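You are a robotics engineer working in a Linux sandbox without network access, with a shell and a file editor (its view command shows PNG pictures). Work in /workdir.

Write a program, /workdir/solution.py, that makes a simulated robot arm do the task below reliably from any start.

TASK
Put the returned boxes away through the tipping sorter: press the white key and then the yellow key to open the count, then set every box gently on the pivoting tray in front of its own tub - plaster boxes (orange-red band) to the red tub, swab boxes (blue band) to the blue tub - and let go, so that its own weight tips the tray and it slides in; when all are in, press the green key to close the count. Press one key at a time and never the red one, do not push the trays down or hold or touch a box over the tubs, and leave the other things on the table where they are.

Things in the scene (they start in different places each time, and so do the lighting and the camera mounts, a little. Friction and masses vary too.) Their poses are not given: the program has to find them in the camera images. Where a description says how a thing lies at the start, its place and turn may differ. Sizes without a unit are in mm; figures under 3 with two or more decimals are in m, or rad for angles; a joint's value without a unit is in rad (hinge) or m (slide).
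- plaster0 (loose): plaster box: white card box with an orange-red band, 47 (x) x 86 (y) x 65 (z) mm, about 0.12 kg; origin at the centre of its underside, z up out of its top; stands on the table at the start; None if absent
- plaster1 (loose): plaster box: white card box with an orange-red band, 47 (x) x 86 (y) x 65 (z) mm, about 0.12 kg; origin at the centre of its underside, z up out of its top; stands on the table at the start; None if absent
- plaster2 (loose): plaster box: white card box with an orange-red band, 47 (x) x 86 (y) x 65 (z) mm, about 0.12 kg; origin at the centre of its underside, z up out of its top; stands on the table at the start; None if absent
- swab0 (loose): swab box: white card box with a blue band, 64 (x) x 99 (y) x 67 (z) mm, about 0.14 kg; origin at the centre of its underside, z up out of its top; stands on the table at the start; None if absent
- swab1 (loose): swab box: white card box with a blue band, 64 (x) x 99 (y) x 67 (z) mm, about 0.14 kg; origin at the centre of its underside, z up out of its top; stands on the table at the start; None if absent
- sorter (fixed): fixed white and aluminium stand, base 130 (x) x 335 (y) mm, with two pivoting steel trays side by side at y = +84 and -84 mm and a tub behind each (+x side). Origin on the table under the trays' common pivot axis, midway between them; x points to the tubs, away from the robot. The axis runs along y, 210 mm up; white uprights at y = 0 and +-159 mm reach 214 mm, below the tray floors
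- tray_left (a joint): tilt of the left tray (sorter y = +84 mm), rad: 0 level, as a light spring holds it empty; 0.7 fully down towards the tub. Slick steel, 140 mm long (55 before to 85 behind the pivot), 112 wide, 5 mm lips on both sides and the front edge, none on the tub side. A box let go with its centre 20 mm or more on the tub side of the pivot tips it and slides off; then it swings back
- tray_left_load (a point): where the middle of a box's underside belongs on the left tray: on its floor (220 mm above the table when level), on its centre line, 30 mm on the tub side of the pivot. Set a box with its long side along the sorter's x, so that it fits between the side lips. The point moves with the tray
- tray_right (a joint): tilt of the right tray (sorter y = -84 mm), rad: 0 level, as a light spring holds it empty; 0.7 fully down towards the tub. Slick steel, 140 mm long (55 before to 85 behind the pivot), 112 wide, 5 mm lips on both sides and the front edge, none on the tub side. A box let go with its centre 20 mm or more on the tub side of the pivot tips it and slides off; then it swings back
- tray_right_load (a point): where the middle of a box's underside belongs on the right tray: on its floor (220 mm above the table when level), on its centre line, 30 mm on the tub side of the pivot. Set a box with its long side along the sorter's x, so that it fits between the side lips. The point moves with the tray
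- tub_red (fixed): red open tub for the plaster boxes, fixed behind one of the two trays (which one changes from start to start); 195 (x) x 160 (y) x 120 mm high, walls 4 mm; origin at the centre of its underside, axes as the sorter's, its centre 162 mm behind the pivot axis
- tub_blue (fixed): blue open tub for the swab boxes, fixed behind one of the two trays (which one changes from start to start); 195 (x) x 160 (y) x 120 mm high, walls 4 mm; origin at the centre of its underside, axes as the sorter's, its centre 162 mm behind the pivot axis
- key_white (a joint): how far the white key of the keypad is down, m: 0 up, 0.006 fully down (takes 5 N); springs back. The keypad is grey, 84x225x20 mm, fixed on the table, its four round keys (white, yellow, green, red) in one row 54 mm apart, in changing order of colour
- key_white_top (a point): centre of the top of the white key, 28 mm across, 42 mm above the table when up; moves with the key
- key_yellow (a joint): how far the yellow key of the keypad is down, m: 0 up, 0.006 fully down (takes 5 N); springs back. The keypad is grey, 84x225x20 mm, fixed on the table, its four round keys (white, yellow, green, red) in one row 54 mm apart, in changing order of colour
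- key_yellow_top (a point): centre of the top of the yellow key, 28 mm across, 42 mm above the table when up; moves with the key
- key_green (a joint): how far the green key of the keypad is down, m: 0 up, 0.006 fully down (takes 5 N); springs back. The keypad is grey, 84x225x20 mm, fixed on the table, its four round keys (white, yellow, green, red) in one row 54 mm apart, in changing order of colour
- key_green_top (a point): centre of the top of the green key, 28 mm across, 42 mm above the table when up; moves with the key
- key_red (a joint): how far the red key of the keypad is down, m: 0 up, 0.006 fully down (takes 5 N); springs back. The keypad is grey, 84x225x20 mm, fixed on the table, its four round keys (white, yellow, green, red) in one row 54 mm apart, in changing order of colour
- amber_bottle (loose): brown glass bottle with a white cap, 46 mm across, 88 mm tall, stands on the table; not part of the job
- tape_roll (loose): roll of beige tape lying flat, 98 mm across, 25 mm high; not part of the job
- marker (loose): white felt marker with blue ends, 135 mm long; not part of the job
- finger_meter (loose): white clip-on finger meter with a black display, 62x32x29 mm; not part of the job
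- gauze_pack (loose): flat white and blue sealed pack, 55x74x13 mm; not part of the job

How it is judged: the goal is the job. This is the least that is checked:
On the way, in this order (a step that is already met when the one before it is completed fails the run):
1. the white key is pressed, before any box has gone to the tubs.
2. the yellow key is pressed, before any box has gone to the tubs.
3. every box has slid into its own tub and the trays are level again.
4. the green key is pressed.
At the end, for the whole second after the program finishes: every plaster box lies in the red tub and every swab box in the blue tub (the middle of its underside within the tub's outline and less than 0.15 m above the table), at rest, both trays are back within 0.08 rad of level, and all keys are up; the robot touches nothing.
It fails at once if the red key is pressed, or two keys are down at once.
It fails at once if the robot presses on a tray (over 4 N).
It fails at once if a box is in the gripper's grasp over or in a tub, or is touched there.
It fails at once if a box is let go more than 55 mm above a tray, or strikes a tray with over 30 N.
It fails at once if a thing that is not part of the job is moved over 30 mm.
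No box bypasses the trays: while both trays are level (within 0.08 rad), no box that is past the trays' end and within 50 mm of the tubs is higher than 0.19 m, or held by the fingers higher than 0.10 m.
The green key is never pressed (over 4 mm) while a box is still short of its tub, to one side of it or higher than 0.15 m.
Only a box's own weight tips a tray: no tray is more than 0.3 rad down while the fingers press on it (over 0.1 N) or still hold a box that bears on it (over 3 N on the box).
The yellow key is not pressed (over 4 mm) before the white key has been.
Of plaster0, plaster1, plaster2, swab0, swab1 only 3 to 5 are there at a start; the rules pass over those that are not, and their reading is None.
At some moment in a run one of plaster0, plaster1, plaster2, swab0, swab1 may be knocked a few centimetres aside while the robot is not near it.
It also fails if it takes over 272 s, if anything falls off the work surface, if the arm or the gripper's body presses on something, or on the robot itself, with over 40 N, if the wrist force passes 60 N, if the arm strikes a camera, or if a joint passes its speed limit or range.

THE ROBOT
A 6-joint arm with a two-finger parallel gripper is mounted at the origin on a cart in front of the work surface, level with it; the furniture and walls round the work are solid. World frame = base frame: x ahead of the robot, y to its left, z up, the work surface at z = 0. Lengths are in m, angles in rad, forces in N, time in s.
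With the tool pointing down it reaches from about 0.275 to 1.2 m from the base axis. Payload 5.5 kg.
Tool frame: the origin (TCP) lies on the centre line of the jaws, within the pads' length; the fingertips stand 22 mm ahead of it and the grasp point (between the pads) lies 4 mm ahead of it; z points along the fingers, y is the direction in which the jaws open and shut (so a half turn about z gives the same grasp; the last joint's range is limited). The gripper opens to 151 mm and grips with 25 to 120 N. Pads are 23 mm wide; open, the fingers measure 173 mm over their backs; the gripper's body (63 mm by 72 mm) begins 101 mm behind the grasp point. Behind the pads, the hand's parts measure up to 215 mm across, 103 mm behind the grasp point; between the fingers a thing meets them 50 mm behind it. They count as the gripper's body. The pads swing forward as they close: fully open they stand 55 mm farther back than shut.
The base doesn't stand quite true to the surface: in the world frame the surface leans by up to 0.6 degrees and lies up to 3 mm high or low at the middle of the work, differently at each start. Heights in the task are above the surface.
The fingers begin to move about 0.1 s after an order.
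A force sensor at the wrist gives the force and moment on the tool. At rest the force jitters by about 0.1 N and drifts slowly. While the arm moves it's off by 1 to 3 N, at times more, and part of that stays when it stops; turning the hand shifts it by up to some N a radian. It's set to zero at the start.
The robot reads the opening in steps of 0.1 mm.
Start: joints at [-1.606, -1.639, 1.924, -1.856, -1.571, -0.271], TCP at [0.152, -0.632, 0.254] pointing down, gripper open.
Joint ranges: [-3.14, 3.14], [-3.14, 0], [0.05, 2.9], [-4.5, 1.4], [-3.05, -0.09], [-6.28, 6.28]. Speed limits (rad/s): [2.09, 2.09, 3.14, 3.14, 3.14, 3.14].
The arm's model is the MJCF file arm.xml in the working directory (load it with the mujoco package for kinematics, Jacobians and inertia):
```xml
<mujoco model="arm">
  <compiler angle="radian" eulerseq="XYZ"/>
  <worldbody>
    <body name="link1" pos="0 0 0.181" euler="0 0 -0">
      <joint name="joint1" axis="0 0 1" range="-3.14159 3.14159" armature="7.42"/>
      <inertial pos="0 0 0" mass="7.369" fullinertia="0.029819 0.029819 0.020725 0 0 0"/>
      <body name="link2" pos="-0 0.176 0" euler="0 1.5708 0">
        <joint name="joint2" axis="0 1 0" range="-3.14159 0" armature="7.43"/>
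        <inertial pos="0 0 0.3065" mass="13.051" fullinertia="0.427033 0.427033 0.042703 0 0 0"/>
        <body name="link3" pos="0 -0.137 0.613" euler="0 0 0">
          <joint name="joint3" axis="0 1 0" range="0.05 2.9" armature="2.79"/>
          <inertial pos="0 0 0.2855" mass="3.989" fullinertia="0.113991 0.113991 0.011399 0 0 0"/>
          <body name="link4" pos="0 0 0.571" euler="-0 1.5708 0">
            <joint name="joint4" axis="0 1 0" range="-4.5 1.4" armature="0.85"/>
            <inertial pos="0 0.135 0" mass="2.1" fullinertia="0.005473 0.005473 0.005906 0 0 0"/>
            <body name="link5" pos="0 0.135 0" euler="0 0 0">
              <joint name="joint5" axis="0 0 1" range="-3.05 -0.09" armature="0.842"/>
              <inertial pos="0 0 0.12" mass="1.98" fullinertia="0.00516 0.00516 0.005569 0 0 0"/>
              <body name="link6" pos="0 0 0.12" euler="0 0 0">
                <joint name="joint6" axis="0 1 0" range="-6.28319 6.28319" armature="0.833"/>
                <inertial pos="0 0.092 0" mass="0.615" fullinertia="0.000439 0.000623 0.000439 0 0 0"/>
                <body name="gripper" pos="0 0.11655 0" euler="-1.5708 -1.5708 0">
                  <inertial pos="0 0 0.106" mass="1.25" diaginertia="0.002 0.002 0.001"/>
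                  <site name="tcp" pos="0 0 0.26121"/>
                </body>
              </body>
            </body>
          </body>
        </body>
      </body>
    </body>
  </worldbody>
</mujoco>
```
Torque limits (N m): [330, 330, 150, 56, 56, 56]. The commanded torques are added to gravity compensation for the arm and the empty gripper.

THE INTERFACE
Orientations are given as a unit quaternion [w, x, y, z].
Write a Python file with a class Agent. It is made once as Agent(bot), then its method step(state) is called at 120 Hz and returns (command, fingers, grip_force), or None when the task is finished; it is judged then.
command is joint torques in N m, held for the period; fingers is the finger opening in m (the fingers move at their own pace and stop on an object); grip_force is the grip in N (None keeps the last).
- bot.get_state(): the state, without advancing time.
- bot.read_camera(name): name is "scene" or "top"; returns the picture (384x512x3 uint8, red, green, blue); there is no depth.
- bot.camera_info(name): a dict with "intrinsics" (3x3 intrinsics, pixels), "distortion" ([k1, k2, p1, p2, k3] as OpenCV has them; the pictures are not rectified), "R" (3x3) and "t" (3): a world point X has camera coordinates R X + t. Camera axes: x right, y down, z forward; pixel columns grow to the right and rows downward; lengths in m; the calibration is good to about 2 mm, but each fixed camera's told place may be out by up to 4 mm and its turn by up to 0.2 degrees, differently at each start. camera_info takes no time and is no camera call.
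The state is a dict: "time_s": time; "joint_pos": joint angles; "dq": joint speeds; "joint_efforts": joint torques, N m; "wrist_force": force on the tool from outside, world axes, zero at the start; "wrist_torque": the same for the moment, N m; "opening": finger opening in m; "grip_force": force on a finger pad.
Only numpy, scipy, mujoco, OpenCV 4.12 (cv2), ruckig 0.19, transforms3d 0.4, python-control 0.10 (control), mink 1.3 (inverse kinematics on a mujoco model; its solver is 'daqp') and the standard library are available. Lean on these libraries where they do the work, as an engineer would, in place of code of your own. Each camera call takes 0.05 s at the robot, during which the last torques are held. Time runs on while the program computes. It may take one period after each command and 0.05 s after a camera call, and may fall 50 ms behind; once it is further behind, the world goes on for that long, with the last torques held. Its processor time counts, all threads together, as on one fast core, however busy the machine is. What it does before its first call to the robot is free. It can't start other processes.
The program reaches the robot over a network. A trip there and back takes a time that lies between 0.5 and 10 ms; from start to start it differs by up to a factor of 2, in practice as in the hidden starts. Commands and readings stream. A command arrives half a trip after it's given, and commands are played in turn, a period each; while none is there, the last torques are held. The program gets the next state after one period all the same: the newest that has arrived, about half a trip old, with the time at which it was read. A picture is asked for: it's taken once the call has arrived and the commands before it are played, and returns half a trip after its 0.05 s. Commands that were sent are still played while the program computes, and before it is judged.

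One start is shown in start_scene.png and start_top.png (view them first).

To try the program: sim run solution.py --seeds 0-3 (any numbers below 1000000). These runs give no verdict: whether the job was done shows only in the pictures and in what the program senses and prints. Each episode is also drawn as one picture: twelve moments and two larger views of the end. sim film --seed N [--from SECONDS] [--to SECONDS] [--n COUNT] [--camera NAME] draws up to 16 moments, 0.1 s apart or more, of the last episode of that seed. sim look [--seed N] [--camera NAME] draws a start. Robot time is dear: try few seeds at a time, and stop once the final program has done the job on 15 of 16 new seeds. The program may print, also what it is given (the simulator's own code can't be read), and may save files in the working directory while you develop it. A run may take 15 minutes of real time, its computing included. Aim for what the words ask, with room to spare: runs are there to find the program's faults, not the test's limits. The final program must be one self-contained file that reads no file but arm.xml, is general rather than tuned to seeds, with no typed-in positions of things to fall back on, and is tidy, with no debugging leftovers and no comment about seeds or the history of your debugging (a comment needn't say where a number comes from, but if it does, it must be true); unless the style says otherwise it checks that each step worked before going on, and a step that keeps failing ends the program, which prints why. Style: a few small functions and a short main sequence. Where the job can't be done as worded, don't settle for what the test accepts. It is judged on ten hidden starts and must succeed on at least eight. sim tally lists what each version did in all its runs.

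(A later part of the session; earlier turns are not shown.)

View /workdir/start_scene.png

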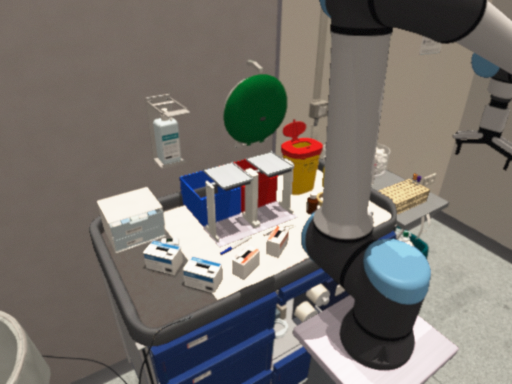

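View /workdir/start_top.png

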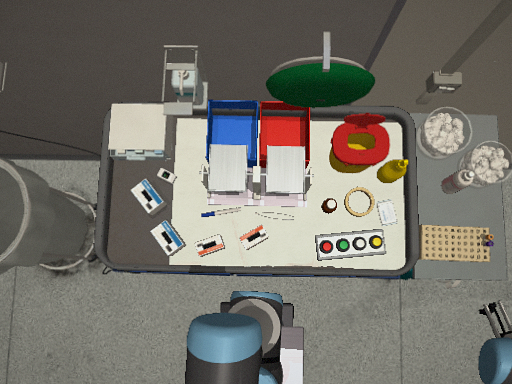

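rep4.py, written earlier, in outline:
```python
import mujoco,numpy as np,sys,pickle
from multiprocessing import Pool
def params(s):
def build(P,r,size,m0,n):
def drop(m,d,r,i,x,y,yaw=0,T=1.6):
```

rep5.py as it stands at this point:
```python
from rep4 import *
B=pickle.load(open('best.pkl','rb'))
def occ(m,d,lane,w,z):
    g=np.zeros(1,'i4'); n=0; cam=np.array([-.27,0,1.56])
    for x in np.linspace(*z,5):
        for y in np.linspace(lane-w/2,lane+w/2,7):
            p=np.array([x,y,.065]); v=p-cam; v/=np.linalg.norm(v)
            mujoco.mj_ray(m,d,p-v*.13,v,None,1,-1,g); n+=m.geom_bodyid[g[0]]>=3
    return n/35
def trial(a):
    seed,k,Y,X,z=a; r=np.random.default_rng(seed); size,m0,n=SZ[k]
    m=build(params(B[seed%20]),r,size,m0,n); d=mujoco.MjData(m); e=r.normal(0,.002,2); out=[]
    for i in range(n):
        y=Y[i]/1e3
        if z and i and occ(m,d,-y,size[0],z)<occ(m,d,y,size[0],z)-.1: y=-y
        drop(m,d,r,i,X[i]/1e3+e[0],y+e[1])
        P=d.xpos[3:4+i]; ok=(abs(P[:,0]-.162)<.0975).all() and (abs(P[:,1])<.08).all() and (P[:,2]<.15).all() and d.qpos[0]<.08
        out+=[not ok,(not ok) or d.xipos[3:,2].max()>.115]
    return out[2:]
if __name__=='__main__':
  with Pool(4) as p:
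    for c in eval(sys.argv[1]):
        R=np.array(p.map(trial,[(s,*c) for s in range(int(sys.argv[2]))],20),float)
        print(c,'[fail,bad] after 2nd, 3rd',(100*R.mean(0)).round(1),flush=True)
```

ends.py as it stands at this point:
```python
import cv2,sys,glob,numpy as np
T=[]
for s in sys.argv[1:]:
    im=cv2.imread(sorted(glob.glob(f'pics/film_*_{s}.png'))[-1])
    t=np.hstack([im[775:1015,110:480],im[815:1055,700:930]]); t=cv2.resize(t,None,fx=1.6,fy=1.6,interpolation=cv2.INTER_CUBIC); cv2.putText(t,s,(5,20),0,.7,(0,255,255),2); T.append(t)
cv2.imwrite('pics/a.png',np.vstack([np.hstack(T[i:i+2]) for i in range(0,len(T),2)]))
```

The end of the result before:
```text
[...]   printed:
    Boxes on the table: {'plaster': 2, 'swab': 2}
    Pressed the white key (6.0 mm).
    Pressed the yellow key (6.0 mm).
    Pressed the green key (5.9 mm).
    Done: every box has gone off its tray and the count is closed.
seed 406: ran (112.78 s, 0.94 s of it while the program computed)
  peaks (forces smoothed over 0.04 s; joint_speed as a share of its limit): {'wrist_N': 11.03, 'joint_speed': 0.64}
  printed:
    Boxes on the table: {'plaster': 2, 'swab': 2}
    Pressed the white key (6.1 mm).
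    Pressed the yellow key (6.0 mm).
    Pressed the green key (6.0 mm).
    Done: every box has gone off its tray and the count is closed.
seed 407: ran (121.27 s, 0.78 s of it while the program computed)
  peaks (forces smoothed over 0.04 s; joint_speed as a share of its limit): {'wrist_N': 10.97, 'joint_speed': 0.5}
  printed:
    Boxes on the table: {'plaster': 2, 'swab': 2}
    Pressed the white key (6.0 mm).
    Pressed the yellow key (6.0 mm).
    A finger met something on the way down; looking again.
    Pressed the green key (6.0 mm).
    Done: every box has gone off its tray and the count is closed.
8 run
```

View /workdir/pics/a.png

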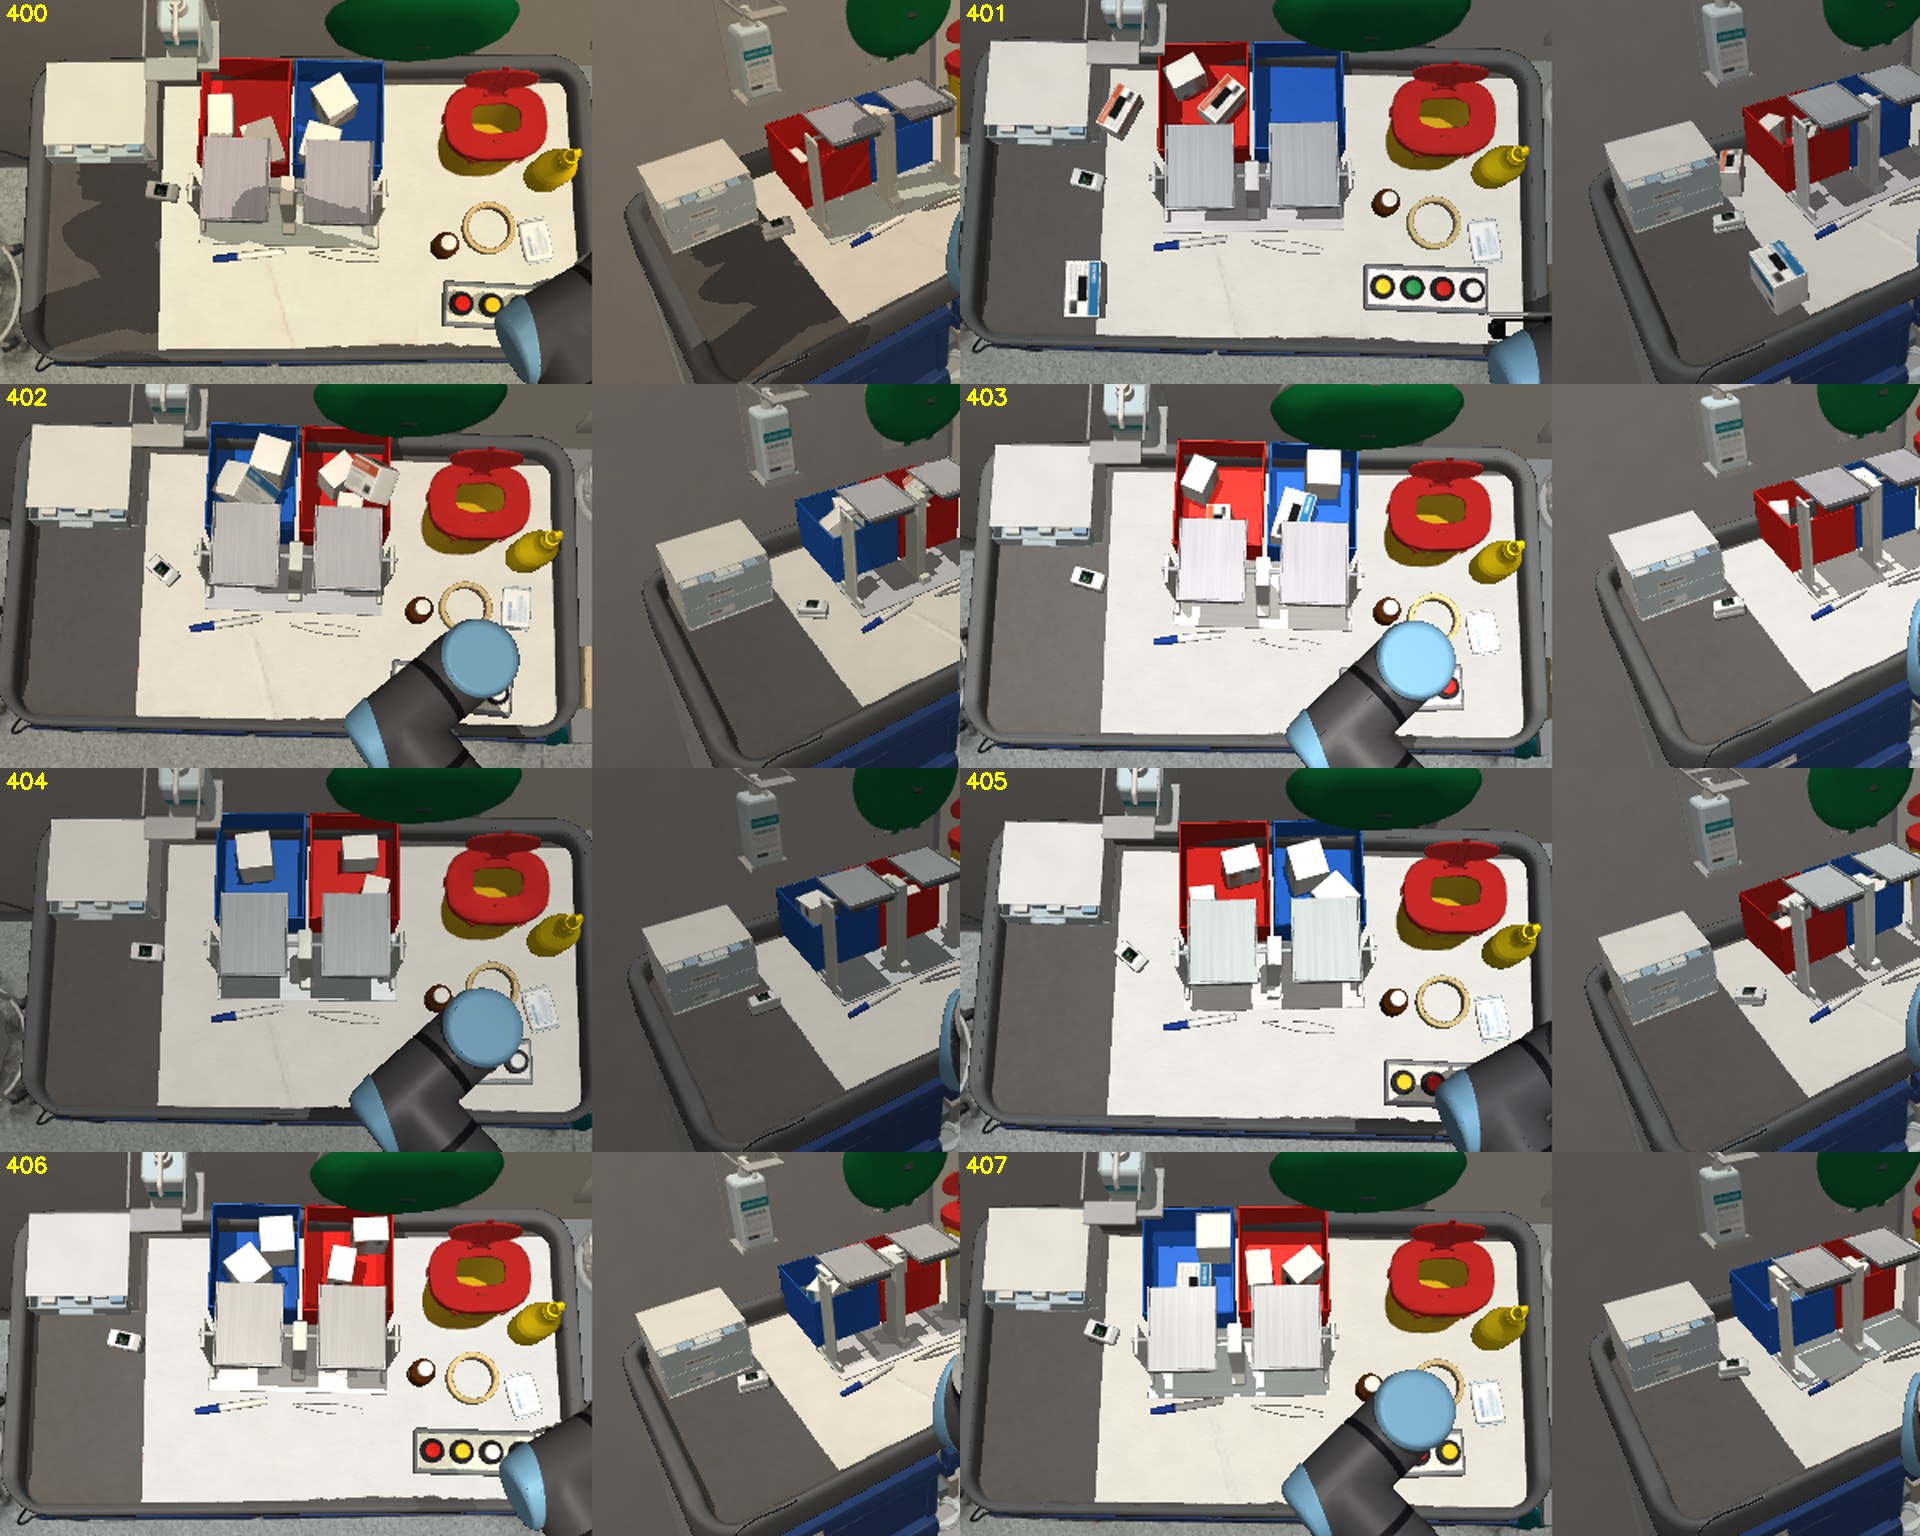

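```bash
cd /workdir; cat > rep6.py <<'E'
from rep4 import *
from rep5 import occ
import rep4
def params2(s):
    r=np.random.default_rng(s+2*10**6); dt=r.choice([1/480,1/600,1/960]); P=params(s)
    P.update(dt=dt,tc=r.uniform(2*dt,.007),dr=r.uniform(.25,.8),mu=r.uniform(.35,1.)); return P
def state(d,n):
    P=d.xpos[3:3+n]; C=d.xipos[3:3+n]; ok=(abs(P[:,0]-.162)<.0975).all() and (abs(P[:,1])<.08).all() and (P[:,2]<.15).all() and d.qpos[0]<.08
    return not ok,(not ok) or C[:,2].max()>.115
def st(a):
    s,N=a; P=params2(s); out=[]
    for k,L in (('p',.021),('s',.013)):
        R=[]
        for j in range(N):
            r=np.random.default_rng(j+N); size,m0,n=SZ[k]; m=build(P,r,size,m0,n); d=mujoco.MjData(m); o=[]
            for i in range(n):
                y=L*(-1)**i
                if i and occ(m,d,-y,size[0],(.13,.18))<occ(m,d,y,size[0],(.13,.18))-.1: y=-y
                drop(m,d,r,i,.032,y,T=1.3)
                o+=list(state(d,i+1)) if i else [d.xipos[3,0]<.15,d.xmat[3][8]>.9,abs(d.xipos[3,1]-y)]
            R.append(o)
        out+=list(np.mean(np.array(R,float),0))
    return out
obs=np.array([.45,.25,.015, .01,.04, .13,.3, .03,0,.015,.02,.12]); sc=np.array([.13,.11,.006,.03,.05,.09,.11,.08,.07,.006,.04,.09])
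if __name__=='__main__':
  with Pool(4) as p:
    S=np.array(p.map(st,[(s,8) for s in range(900)],5)); o=np.argsort((((S-obs)/(sc+.06*(sc>.01)))**2).sum(1))[:100]
    S=np.array(p.map(st,[(s,60) for s in o],1)); D=(((S-obs)/sc)**2).sum(1); j=np.argsort(D)[:12]; pickle.dump(o[j],open('best2.pkl','wb'))
  for i in j: print(round(D[i],1),S[i].round(2),[round(float(v),4) if not isinstance(v,str) else str(v) for v in params2(o[i]).values()])
E
time python rep6.py
cat > rep7.py <<'E'
from rep6 import *
import copy
B=pickle.load(open('best2.pkl','rb'))
LANES=(-.022,-.011,0,.011,.022)
def view(m,d):
    g=np.zeros(1,'i4'); cam=np.array([-.27,0,1.56]); G=np.zeros((13,16))
    for a,x in enumerate(np.arange(13)*.01+.13):
        for b,y in enumerate(np.arange(16)*.01-.075):
            p=np.array([x,y,.065]); v=p-cam; v/=np.linalg.norm(v); mujoco.mj_ray(m,d,p-v*.13,v,None,1,-1,g); G[a,b]=m.geom_bodyid[g[0]]>=3
    return G
def tr(s):
    r=np.random.default_rng(s); size,m0,n=SZ['p']; m=build(params2(B[s%12]),r,size,m0,3); d=mujoco.MjData(m)
    y1=r.choice([0,.022]); y2=r.choice([-.022,0,.022]); drop(m,d,r,0,.032,y1,T=1.3); V1=view(m,d); drop(m,d,r,1,.032,y2,T=1.3); s2=state(d,2); V=view(m,d); R=[]
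    for y in LANES:
        e=copy.copy(d); drop(m,e,r,2,.032,y,T=1.3); R.append(state(e,3))
    return y1,y2,s2,V1,V,np.array(R)
if __name__=='__main__':
  with Pool(4) as p: R=p.map(tr,range(15000),20)
  pickle.dump(R,open('r7.pkl','wb'))
  for y1 in (0,.022):
    for y2 in (-.022,0,.022):
      Q=[q for q in R if q[0]==y1 and q[1]==y2]; print(y1,y2,len(Q),'2nd',(100*np.mean([q[2] for q in Q],0)).round(1),'3rd fail,bad by lane',(100*np.mean([q[5] for q in Q],0).T).round(1).tolist())
E
time python rep7.py
```

```text
10.8 [0.22 0.07 0.02 0.02 0.03 0.08 0.18 0.1  0.05 0.01 0.07 0.18] [0.001, 0.0033, 0.303, 0.6971, 0.2712, 1.0, '.9 .95 .001', 0.0, 'pyramidal', 0.0008, 0.0002, 0.4371]
11.2 [0.45 0.2  0.02 0.   0.02 0.07 0.22 0.08 0.08 0.01 0.05 0.33] [0.001, 0.006, 0.3156, 0.992, 0.275, 10.0, '.99 .999 .001', 1.0, 'elliptic', 0.002, 0.0001, 0.4743]
12.1 [0.15 0.03 0.02 0.03 0.07 0.07 0.23 0.05 0.02 0.01 0.05 0.17] [0.0017, 0.0058, 0.3493, 0.4108, 0.2917, 10.0, '.99 .999 .001', 0.0, 'elliptic', 0.0022, 0.0001, 0.4459]
13.8 [0.17 0.03 0.02 0.   0.1  0.02 0.23 0.02 0.   0.01 0.05 0.17] [0.001, 0.0046, 0.3616, 0.664, 0.291, 10.0, '.99 .999 .001', 0.0, 'pyramidal', 0.0005, 0.0002, 0.4588]
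15.3 [0.1  0.05 0.01 0.03 0.08 0.1  0.23 0.03 0.03 0.01 0.02 0.17] [0.0017, 0.007, 0.3475, 0.9192, 0.2033, 1.0, '.99 .999 .001', 0.0, 'pyramidal', 0.0013, 0.0002, 0.429]
16.1 [0.22 0.12 0.01 0.08 0.12 0.17 0.25 0.07 0.08 0.01 0.03 0.13] [0.0021, 0.0062, 0.3446, 0.5818, 0.2011, 1.0, '.99 .999 .001', 0.0, 'elliptic', 0.001, 0.0002, 0.4637]
17.3 [0.1  0.07 0.02 0.03 0.05 0.03 0.13 0.1  0.08 0.01 0.02 0.1 ] [0.001, 0.0039, 0.3031, 0.7346, 0.2072, 1.0, '.99 .999 .001', 0.0, 'pyramidal', 0.003, 0.0002, 0.4344]
17.4 [0.2  0.07 0.02 0.02 0.07 0.05 0.23 0.15 0.15 0.01 0.03 0.23] [0.0021, 0.0067, 0.3959, 0.6242, 0.2427, 10.0, '.9 .95 .001', 1.0, 'pyramidal', 0.0016, 0.0002, 0.4409]
18.1 [0.03 0.   0.01 0.02 0.03 0.08 0.18 0.02 0.02 0.01 0.02 0.1 ] [0.0017, 0.0061, 0.3595, 0.3555, 0.1571, 1.0, '.99 .999 .001', 0.0, 'elliptic', 0.0021, 0.0003, 0.4984]
18.4 [0.03 0.02 0.01 0.03 0.07 0.1  0.17 0.02 0.02 0.01 0.02 0.08] [0.0021, 0.005, 0.5166, 0.5465, 0.1724, 10.0, '.9 .95 .001', 0.0, 'pyramidal', 0.001, 0.0003, 0.4756]
18.5 [0.32 0.17 0.02 0.03 0.05 0.07 0.18 0.25 0.08 0.02 0.08 0.27] [0.0021, 0.0063, 0.352, 0.6197, 0.1484, 10.0, '.9 .95 .001', 1.0, 'elliptic', 0.003, 0.0002, 0.4672]
18.5 [0.02 0.02 0.01 0.02 0.05 0.07 0.17 0.   0.   0.01 0.02 0.15] [0.0017, 0.0056, 0.4148, 0.5138, 0.2192, 1.0, '.99 .999 .001', 0.0, 'pyramidal', 0.0021, 0.0002, 0.4997]
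0 -0.022 2430 2nd [2.6 9.6] 3rd fail,bad by lane [[8.2, 9.4, 8.2, 7.8, 7.0], [36.5, 33.0, 30.8, 26.7, 22.5]]
0 0 2532 2nd [2.6 9.8] 3rd fail,bad by lane [[8.3, 9.6, 9.9, 9.3, 8.3], [34.3, 35.0, 34.2, 33.3, 32.1]]
0 0.022 2617 2nd [3.1 9.9] 3rd fail,bad by lane [[6.8, 8.3, 9.4, 9.6, 9.3], [23.9, 28.2, 33.8, 36.4, 38.1]]
0.022 -0.022 2474 2nd [2.4 6.3] 3rd fail,bad by lane [[6.5, 6.3, 7.5, 7.1, 7.2], [22.2, 25.8, 25.4, 21.0, 18.6]]
0.022 0 2418 2nd [1.9 6.3] 3rd fail,bad by lane [[6.5, 6.5, 7.3, 7.9, 9.1], [22.2, 24.6, 24.8, 24.8, 25.6]]
0.022 0.022 2529 2nd [2.2 9.2] 3rd fail,bad by lane [[6.1, 5.8, 6.0, 9.2, 10.9], [19.7, 22.2, 25.1, 28.5, 30.5]]

real	4m35.968s
user	18m4.807s
sys	0m2.120s

real	9m52.675s
user	39m13.334s
sys	0m1.699s
```

```bash
cd /workdir; cat > an.py <<'E'
import pickle,numpy as np
from scipy.optimize import minimize
R=pickle.load(open('r7.pkl','rb'))
Q=[q for q in R if not q[2][0]]; V=np.array([q[4] for q in Q]); F=np.array([q[5] for q in Q],float); n=len(Q); ar=np.arange(n); y1=np.array([q[0] for q in Q])
ys=np.arange(16)*.01-.075; L=np.array((-.022,-.011,0,.011,.022))
print(n,'mean',F.mean(0).T.round(3))
for a,b in ((0,2),(0,4),(0,6),(2,6),(3,8),(0,9),(5,13)):
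  for w in (.024,.04):
    O=np.stack([V[:,a:b][:,:,abs(ys-l)<w].mean((1,2)) for l in L],1)
    c=np.where(O[:,0]<O[:,4],0,4); c5=O.argmin(1)
    print((a,b),w,'2-lane',(100*F[ar,c].mean(0)).round(1),'5-lane',(100*F[ar,c5].mean(0)).round(1))
# small network, cross-validated, mirror-symmetric
X=V.reshape(n,-1); Xm=V[:,:,::-1].reshape(n,-1); T=F.reshape(n,10); Tm=F[:,::-1].reshape(n,10)
r=np.random.default_rng(0); k=n*2//3; A=np.r_[X[:k],Xm[:k]]; Y=np.r_[T[:k],Tm[:k]]
W=[r.normal(0,.05,(208,48)),np.zeros(48),r.normal(0,.1,(48,10)),np.zeros(10)-2]; M=[0*w for w in W]; S=[0*w for w in W]
for it in range(1,6001):
    i=r.integers(len(A),size=256); h=np.maximum(A[i]@W[0]+W[1],0); g=(1/(1+np.exp(-h@W[2]-W[3]))-Y[i])/256; gh=g@W[2].T*(h>0)
    for j,G in enumerate((A[i].T@gh+3e-3*W[0],gh.sum(0),h.T@g+3e-3*W[2],g.sum(0))):
        M[j]=.9*M[j]+.1*G; S[j]=.99*S[j]+.01*G*G; W[j]-=1e-3*M[j]/(np.sqrt(S[j])+1e-8)
P=1/(1+np.exp(-np.maximum(X[k:]@W[0]+W[1],0)@W[2]-W[3])).reshape(-1,5,2); c=(3*P[...,0]+P[...,1]).argmin(1); print('net',(100*F[k:][np.arange(n-k),c].mean(0)).round(1),np.bincount(c))
Q=[q for q in R if q[0]==.022 and q[1]!=0]; V=np.array([q[3] for q in Q]); y2=np.array([q[1] for q in Q]); tot=np.array([q[5][[0,4]].mean(0) for q in Q])
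for a,b in ((0,2),(0,6),(0,13)):
    O=[V[:,a:b][:,:,abs(ys-l)<.024].mean((1,2)) for l in (-.022,.022)]; pick=np.where(O[1]<O[0]-.1,.022,-.022); print('2nd lane by zone',a,b,(100*tot[pick==y2].mean(0)).round(1))
E
python an.py
```

```text
14628 mean [[0.048 0.054 0.059 0.063 0.065]
 [0.246 0.264 0.273 0.268 0.263]]
(0, 2) 0.024 2-lane [ 4.3 18.1] 5-lane [ 4.4 18.7]
(0, 2) 0.04 2-lane [ 4.3 18.3] 5-lane [ 4.2 18.1]
(0, 4) 0.024 2-lane [ 4.2 17.8] 5-lane [ 4.5 18.5]
(0, 4) 0.04 2-lane [ 4.3 18. ] 5-lane [ 4.2 17.9]
(0, 6) 0.024 2-lane [ 4.  17.8] 5-lane [ 4.2 18.6]
(0, 6) 0.04 2-lane [ 4.  17.7] 5-lane [ 4.  17.8]
(2, 6) 0.024 2-lane [ 3.9 19.1] 5-lane [ 4.2 20. ]
(2, 6) 0.04 2-lane [ 3.9 19. ] 5-lane [ 4.  19.1]
(3, 8) 0.024 2-lane [ 3.8 22.2] 5-lane [ 4. 23.]
(3, 8) 0.04 2-lane [ 3.8 22.1] 5-lane [ 3.9 22.1]
(0, 9) 0.024 2-lane [ 3.7 19.1] 5-lane [ 4.  19.9]
(0, 9) 0.04 2-lane [ 3.7 19.1] 5-lane [ 3.7 19.2]
(5, 13) 0.024 2-lane [ 4.4 26.5] 5-lane [ 4.4 26.6]
(5, 13) 0.04 2-lane [ 4.4 26.5] 5-lane [ 4.4 26.6]
net [ 3.1 16. ] [2113  553  379  266 1565]
2nd lane by zone 0 2 [ 6.8 19.7]
2nd lane by zone 0 6 [ 6.9 20.1]
2nd lane by zone 0 13 [ 7.  20.1]
```

```bash
cd /workdir; sim run solution.py --seeds 408-415 | grep -v -e Set -e drawn; python ends.py 408 409 410 411 412 413 414 415; sim film --seed 407 --from 18 --to 78 --n 16 --camera top
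```

View /workdir/pics/a.png

View /workdir/pics/part_6_407.png

```text
seed 408: ran (115.43 s, 0.66 s of it while the program computed)
  peaks (forces smoothed over 0.04 s; joint_speed as a share of its limit): {'wrist_N': 11.31, 'joint_speed': 0.6}
  printed:
    Boxes on the table: {'plaster': 3, 'swab': 1}
    Pressed the white key (6.1 mm).
    Pressed the yellow key (6.0 mm).
    Pressed the green key (6.1 mm).
    Done: every box has gone off its tray and the count is closed.
seed 409: ran (90.05 s, 0.68 s of it while the program computed)
  peaks (forces smoothed over 0.04 s; joint_speed as a share of its limit): {'wrist_N': 11.29, 'joint_speed': 0.52}
  printed:
    Boxes on the table: {'plaster': 1, 'swab': 2}
    Pressed the white key (5.9 mm).
    Pressed the yellow key (6.0 mm).
    Pressed the green key (6.0 mm).
    Done: every box has gone off its tray and the count is closed.
seed 410: ran (115.61 s, 0.58 s of it while the program computed)
  peaks (forces smoothed over 0.04 s; joint_speed as a share of its limit): {'wrist_N': 11.07, 'joint_speed': 0.65}
  printed:
    Boxes on the table: {'plaster': 2, 'swab': 2}
    Pressed the white key (6.0 mm).
    Pressed the yellow key (6.0 mm).
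    Pressed the green key (6.0 mm).
    Done: every box has gone off its tray and the count is closed.
seed 411: ran (89.33 s, 0.48 s of it while the program computed)
  peaks (forces smoothed over 0.04 s; joint_speed as a share of its limit): {'wrist_N': 11.24, 'joint_speed': 0.55}
  printed:
    Boxes on the table: {'swab': 1, 'plaster': 2}
    Pressed the white key (6.0 mm).
    Pressed the yellow key (6.0 mm).
    Pressed the green key (6.0 mm).
    Done: every box has gone off its tray and the count is closed.
seed 412: ran (139.67 s, 0.67 s of it while the program computed)
  peaks (forces smoothed over 0.04 s; joint_speed as a share of its limit): {'wrist_N': 11.31, 'joint_speed': 0.59}
  printed:
    Boxes on the table: {'plaster': 3, 'swab': 2}
    Pressed the white key (6.0 mm).
    Pressed the yellow key (6.1 mm).
    Pressed the green key (6.0 mm).
    Done: every box has gone off its tray and the count is closed.
seed 413: ran (89.82 s, 0.53 s of it while the program computed)
  peaks (forces smoothed over 0.04 s; joint_speed as a share of its limit): {'wrist_N': 10.78, 'joint_speed': 0.57}
  printed:
    Boxes on the table: {'plaster': 2, 'swab': 1}
    Pressed the white key (6.0 mm).
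    Pressed the yellow key (6.0 mm).
    Pressed the green key (6.0 mm).
    Done: every box has gone off its tray and the count is closed.
seed 414: ran (134.51 s, 1.48 s of it while the program computed)
  peaks (forces smoothed over 0.04 s; joint_speed as a share of its limit): {'wrist_N': 11.37, 'joint_speed': 0.59}
  printed:
    Boxes on the table: {'plaster': 3, 'swab': 2}
    Pressed the white key (6.0 mm).
    Pressed the yellow key (6.0 mm).
    Pressed the green key (6.0 mm).
    Done: every box has gone off its tray and the count is closed.
seed 415: ran (93.82 s, 1.07 s of it while the program computed)
  peaks (forces smoothed over 0.04 s; joint_speed as a share of its limit): {'wrist_N': 11.2, 'joint_speed': 0.5}
  printed:
    Boxes on the table: {'plaster': 1, 'swab': 2}
    Pressed the white key (6.0 mm).
    Pressed the yellow key (6.0 mm).
    Pressed the green key (6.1 mm).
    Done: every box has gone off its tray and the count is closed.
8 run
picture: /workdir/pics/part_6_407.png
```

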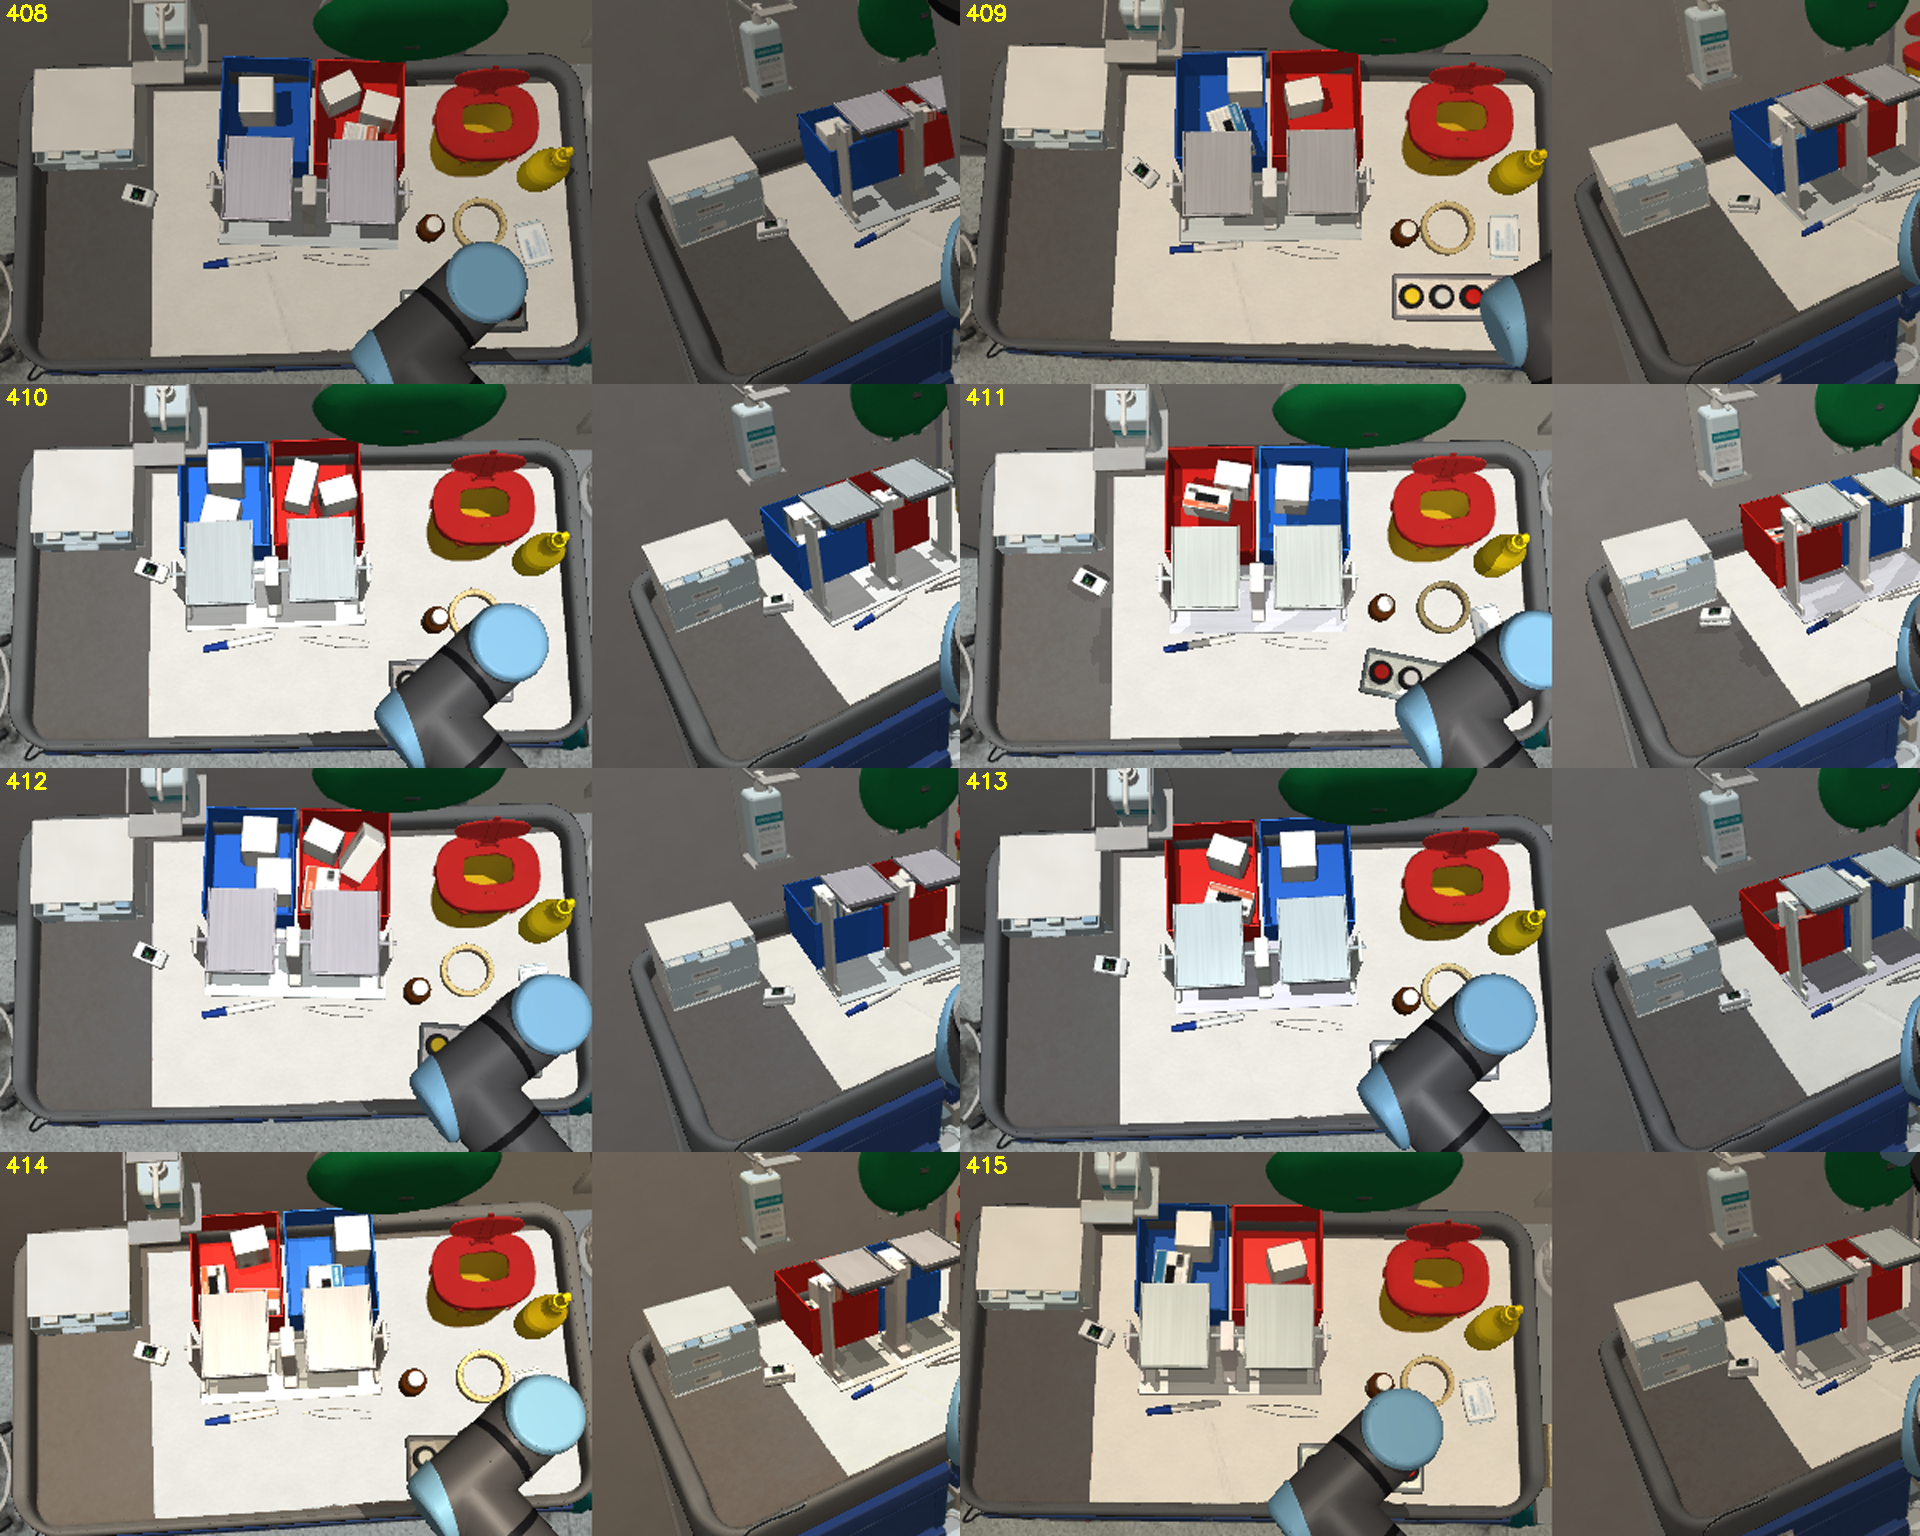

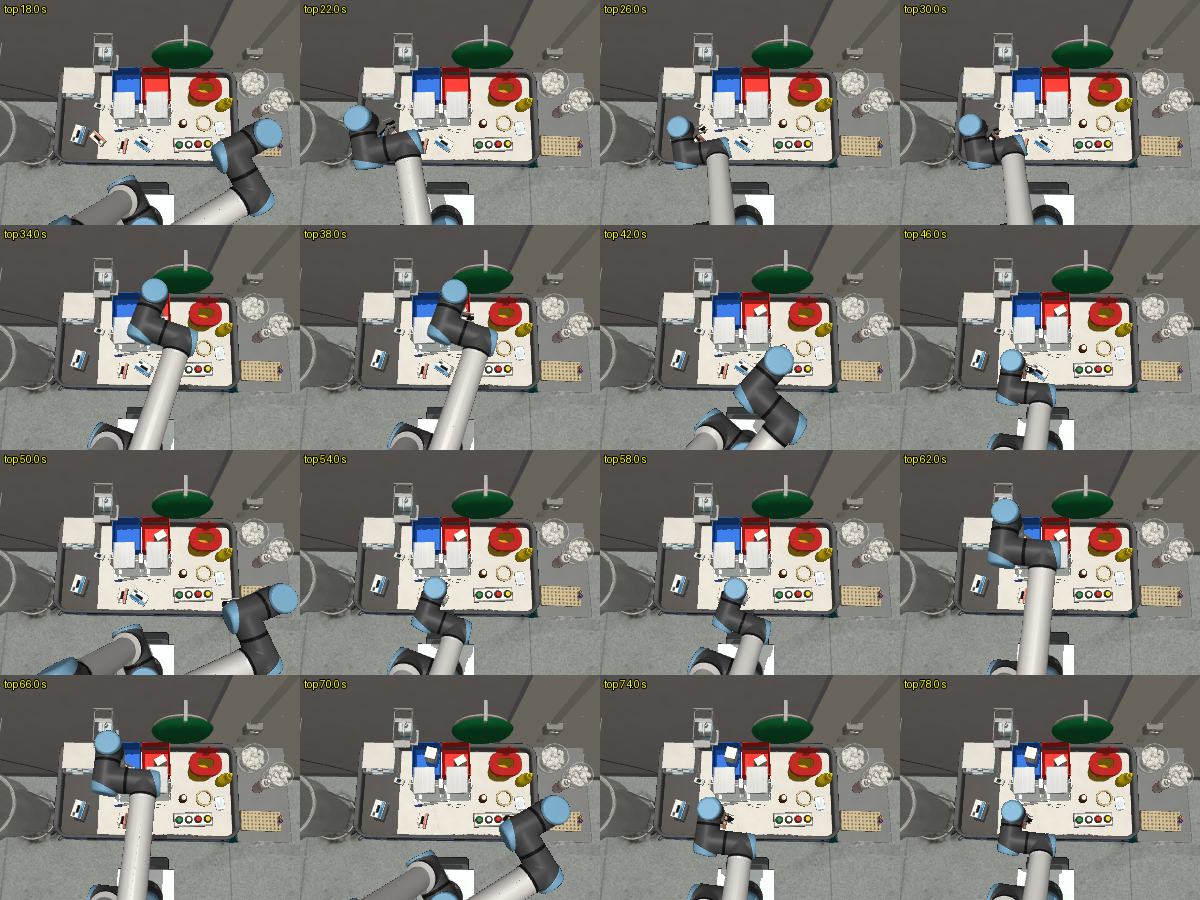

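```bash
cd /workdir; python -c "
import cv2,glob,numpy as np
im=cv2.imread(glob.glob('pics/film_*_402.png')[0])
cv2.imwrite('pics/a.png',np.hstack([cv2.resize(x,(700,700),interpolation=cv2.INTER_CUBIC) for x in (im[790:890,275:375],im[840:940,840:940])]))"
sim tally solution.py; mkdir -p dev; mv $(ls *.py *.pkl | grep -v '^solution.py$') data old dev/; rm -rf __pycache__; grep -niE 'seed|dbg|pickle' solution.py; ls
```

View /workdir/pics/a.png

```text
version 1, cap.py: 42 runs, on seeds 0-11,100-129; peak wrist force 0 N, highest fall 0 mm
version 2, probe.py: 1 runs, on seeds 0; peak wrist force 12 N, highest fall 84 mm
version 3, dev.py: 2 runs, on seeds 2-3; peak wrist force 11 N, highest fall 88 mm
version 4, e.py: 3 runs, on seeds 4-6; peak wrist force 8 N, highest fall 0 mm
version 5, f1.py: 1 runs, on seeds 3; peak wrist force 11 N, highest fall 94 mm
version 6, f2.py: 1 runs, on seeds 5; peak wrist force 8 N, highest fall 0 mm
version 7, dev.py: 2 runs, on seeds 6-7; peak wrist force 11 N, highest fall 93 mm
version 8, solution.py: 8 runs, on seeds 200-207; peak wrist force 12 N, highest fall 99 mm
version 9, solution.py: 8 runs, on seeds 205,300-306; peak wrist force 72 N, highest fall 101 mm
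version 10, f1.py: 1 runs, on seeds 205; peak wrist force 20 N, highest fall 79 mm
version 11, solution.py as it stands: 16 runs, on seeds 400-415; peak wrist force 12 N, highest fall 102 mm
MUJOCO_LOG.TXT
arm.xml
dev
pics
solution.py
start_scene.png
start_top.png
```

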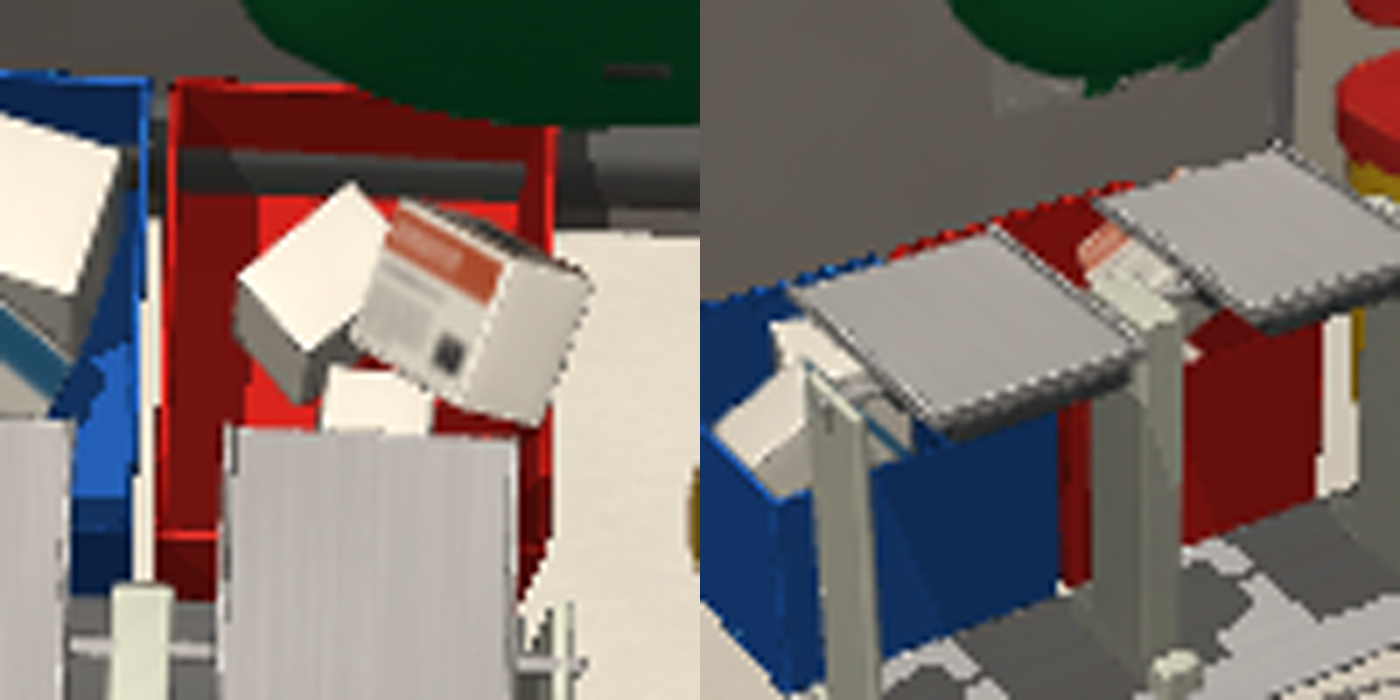

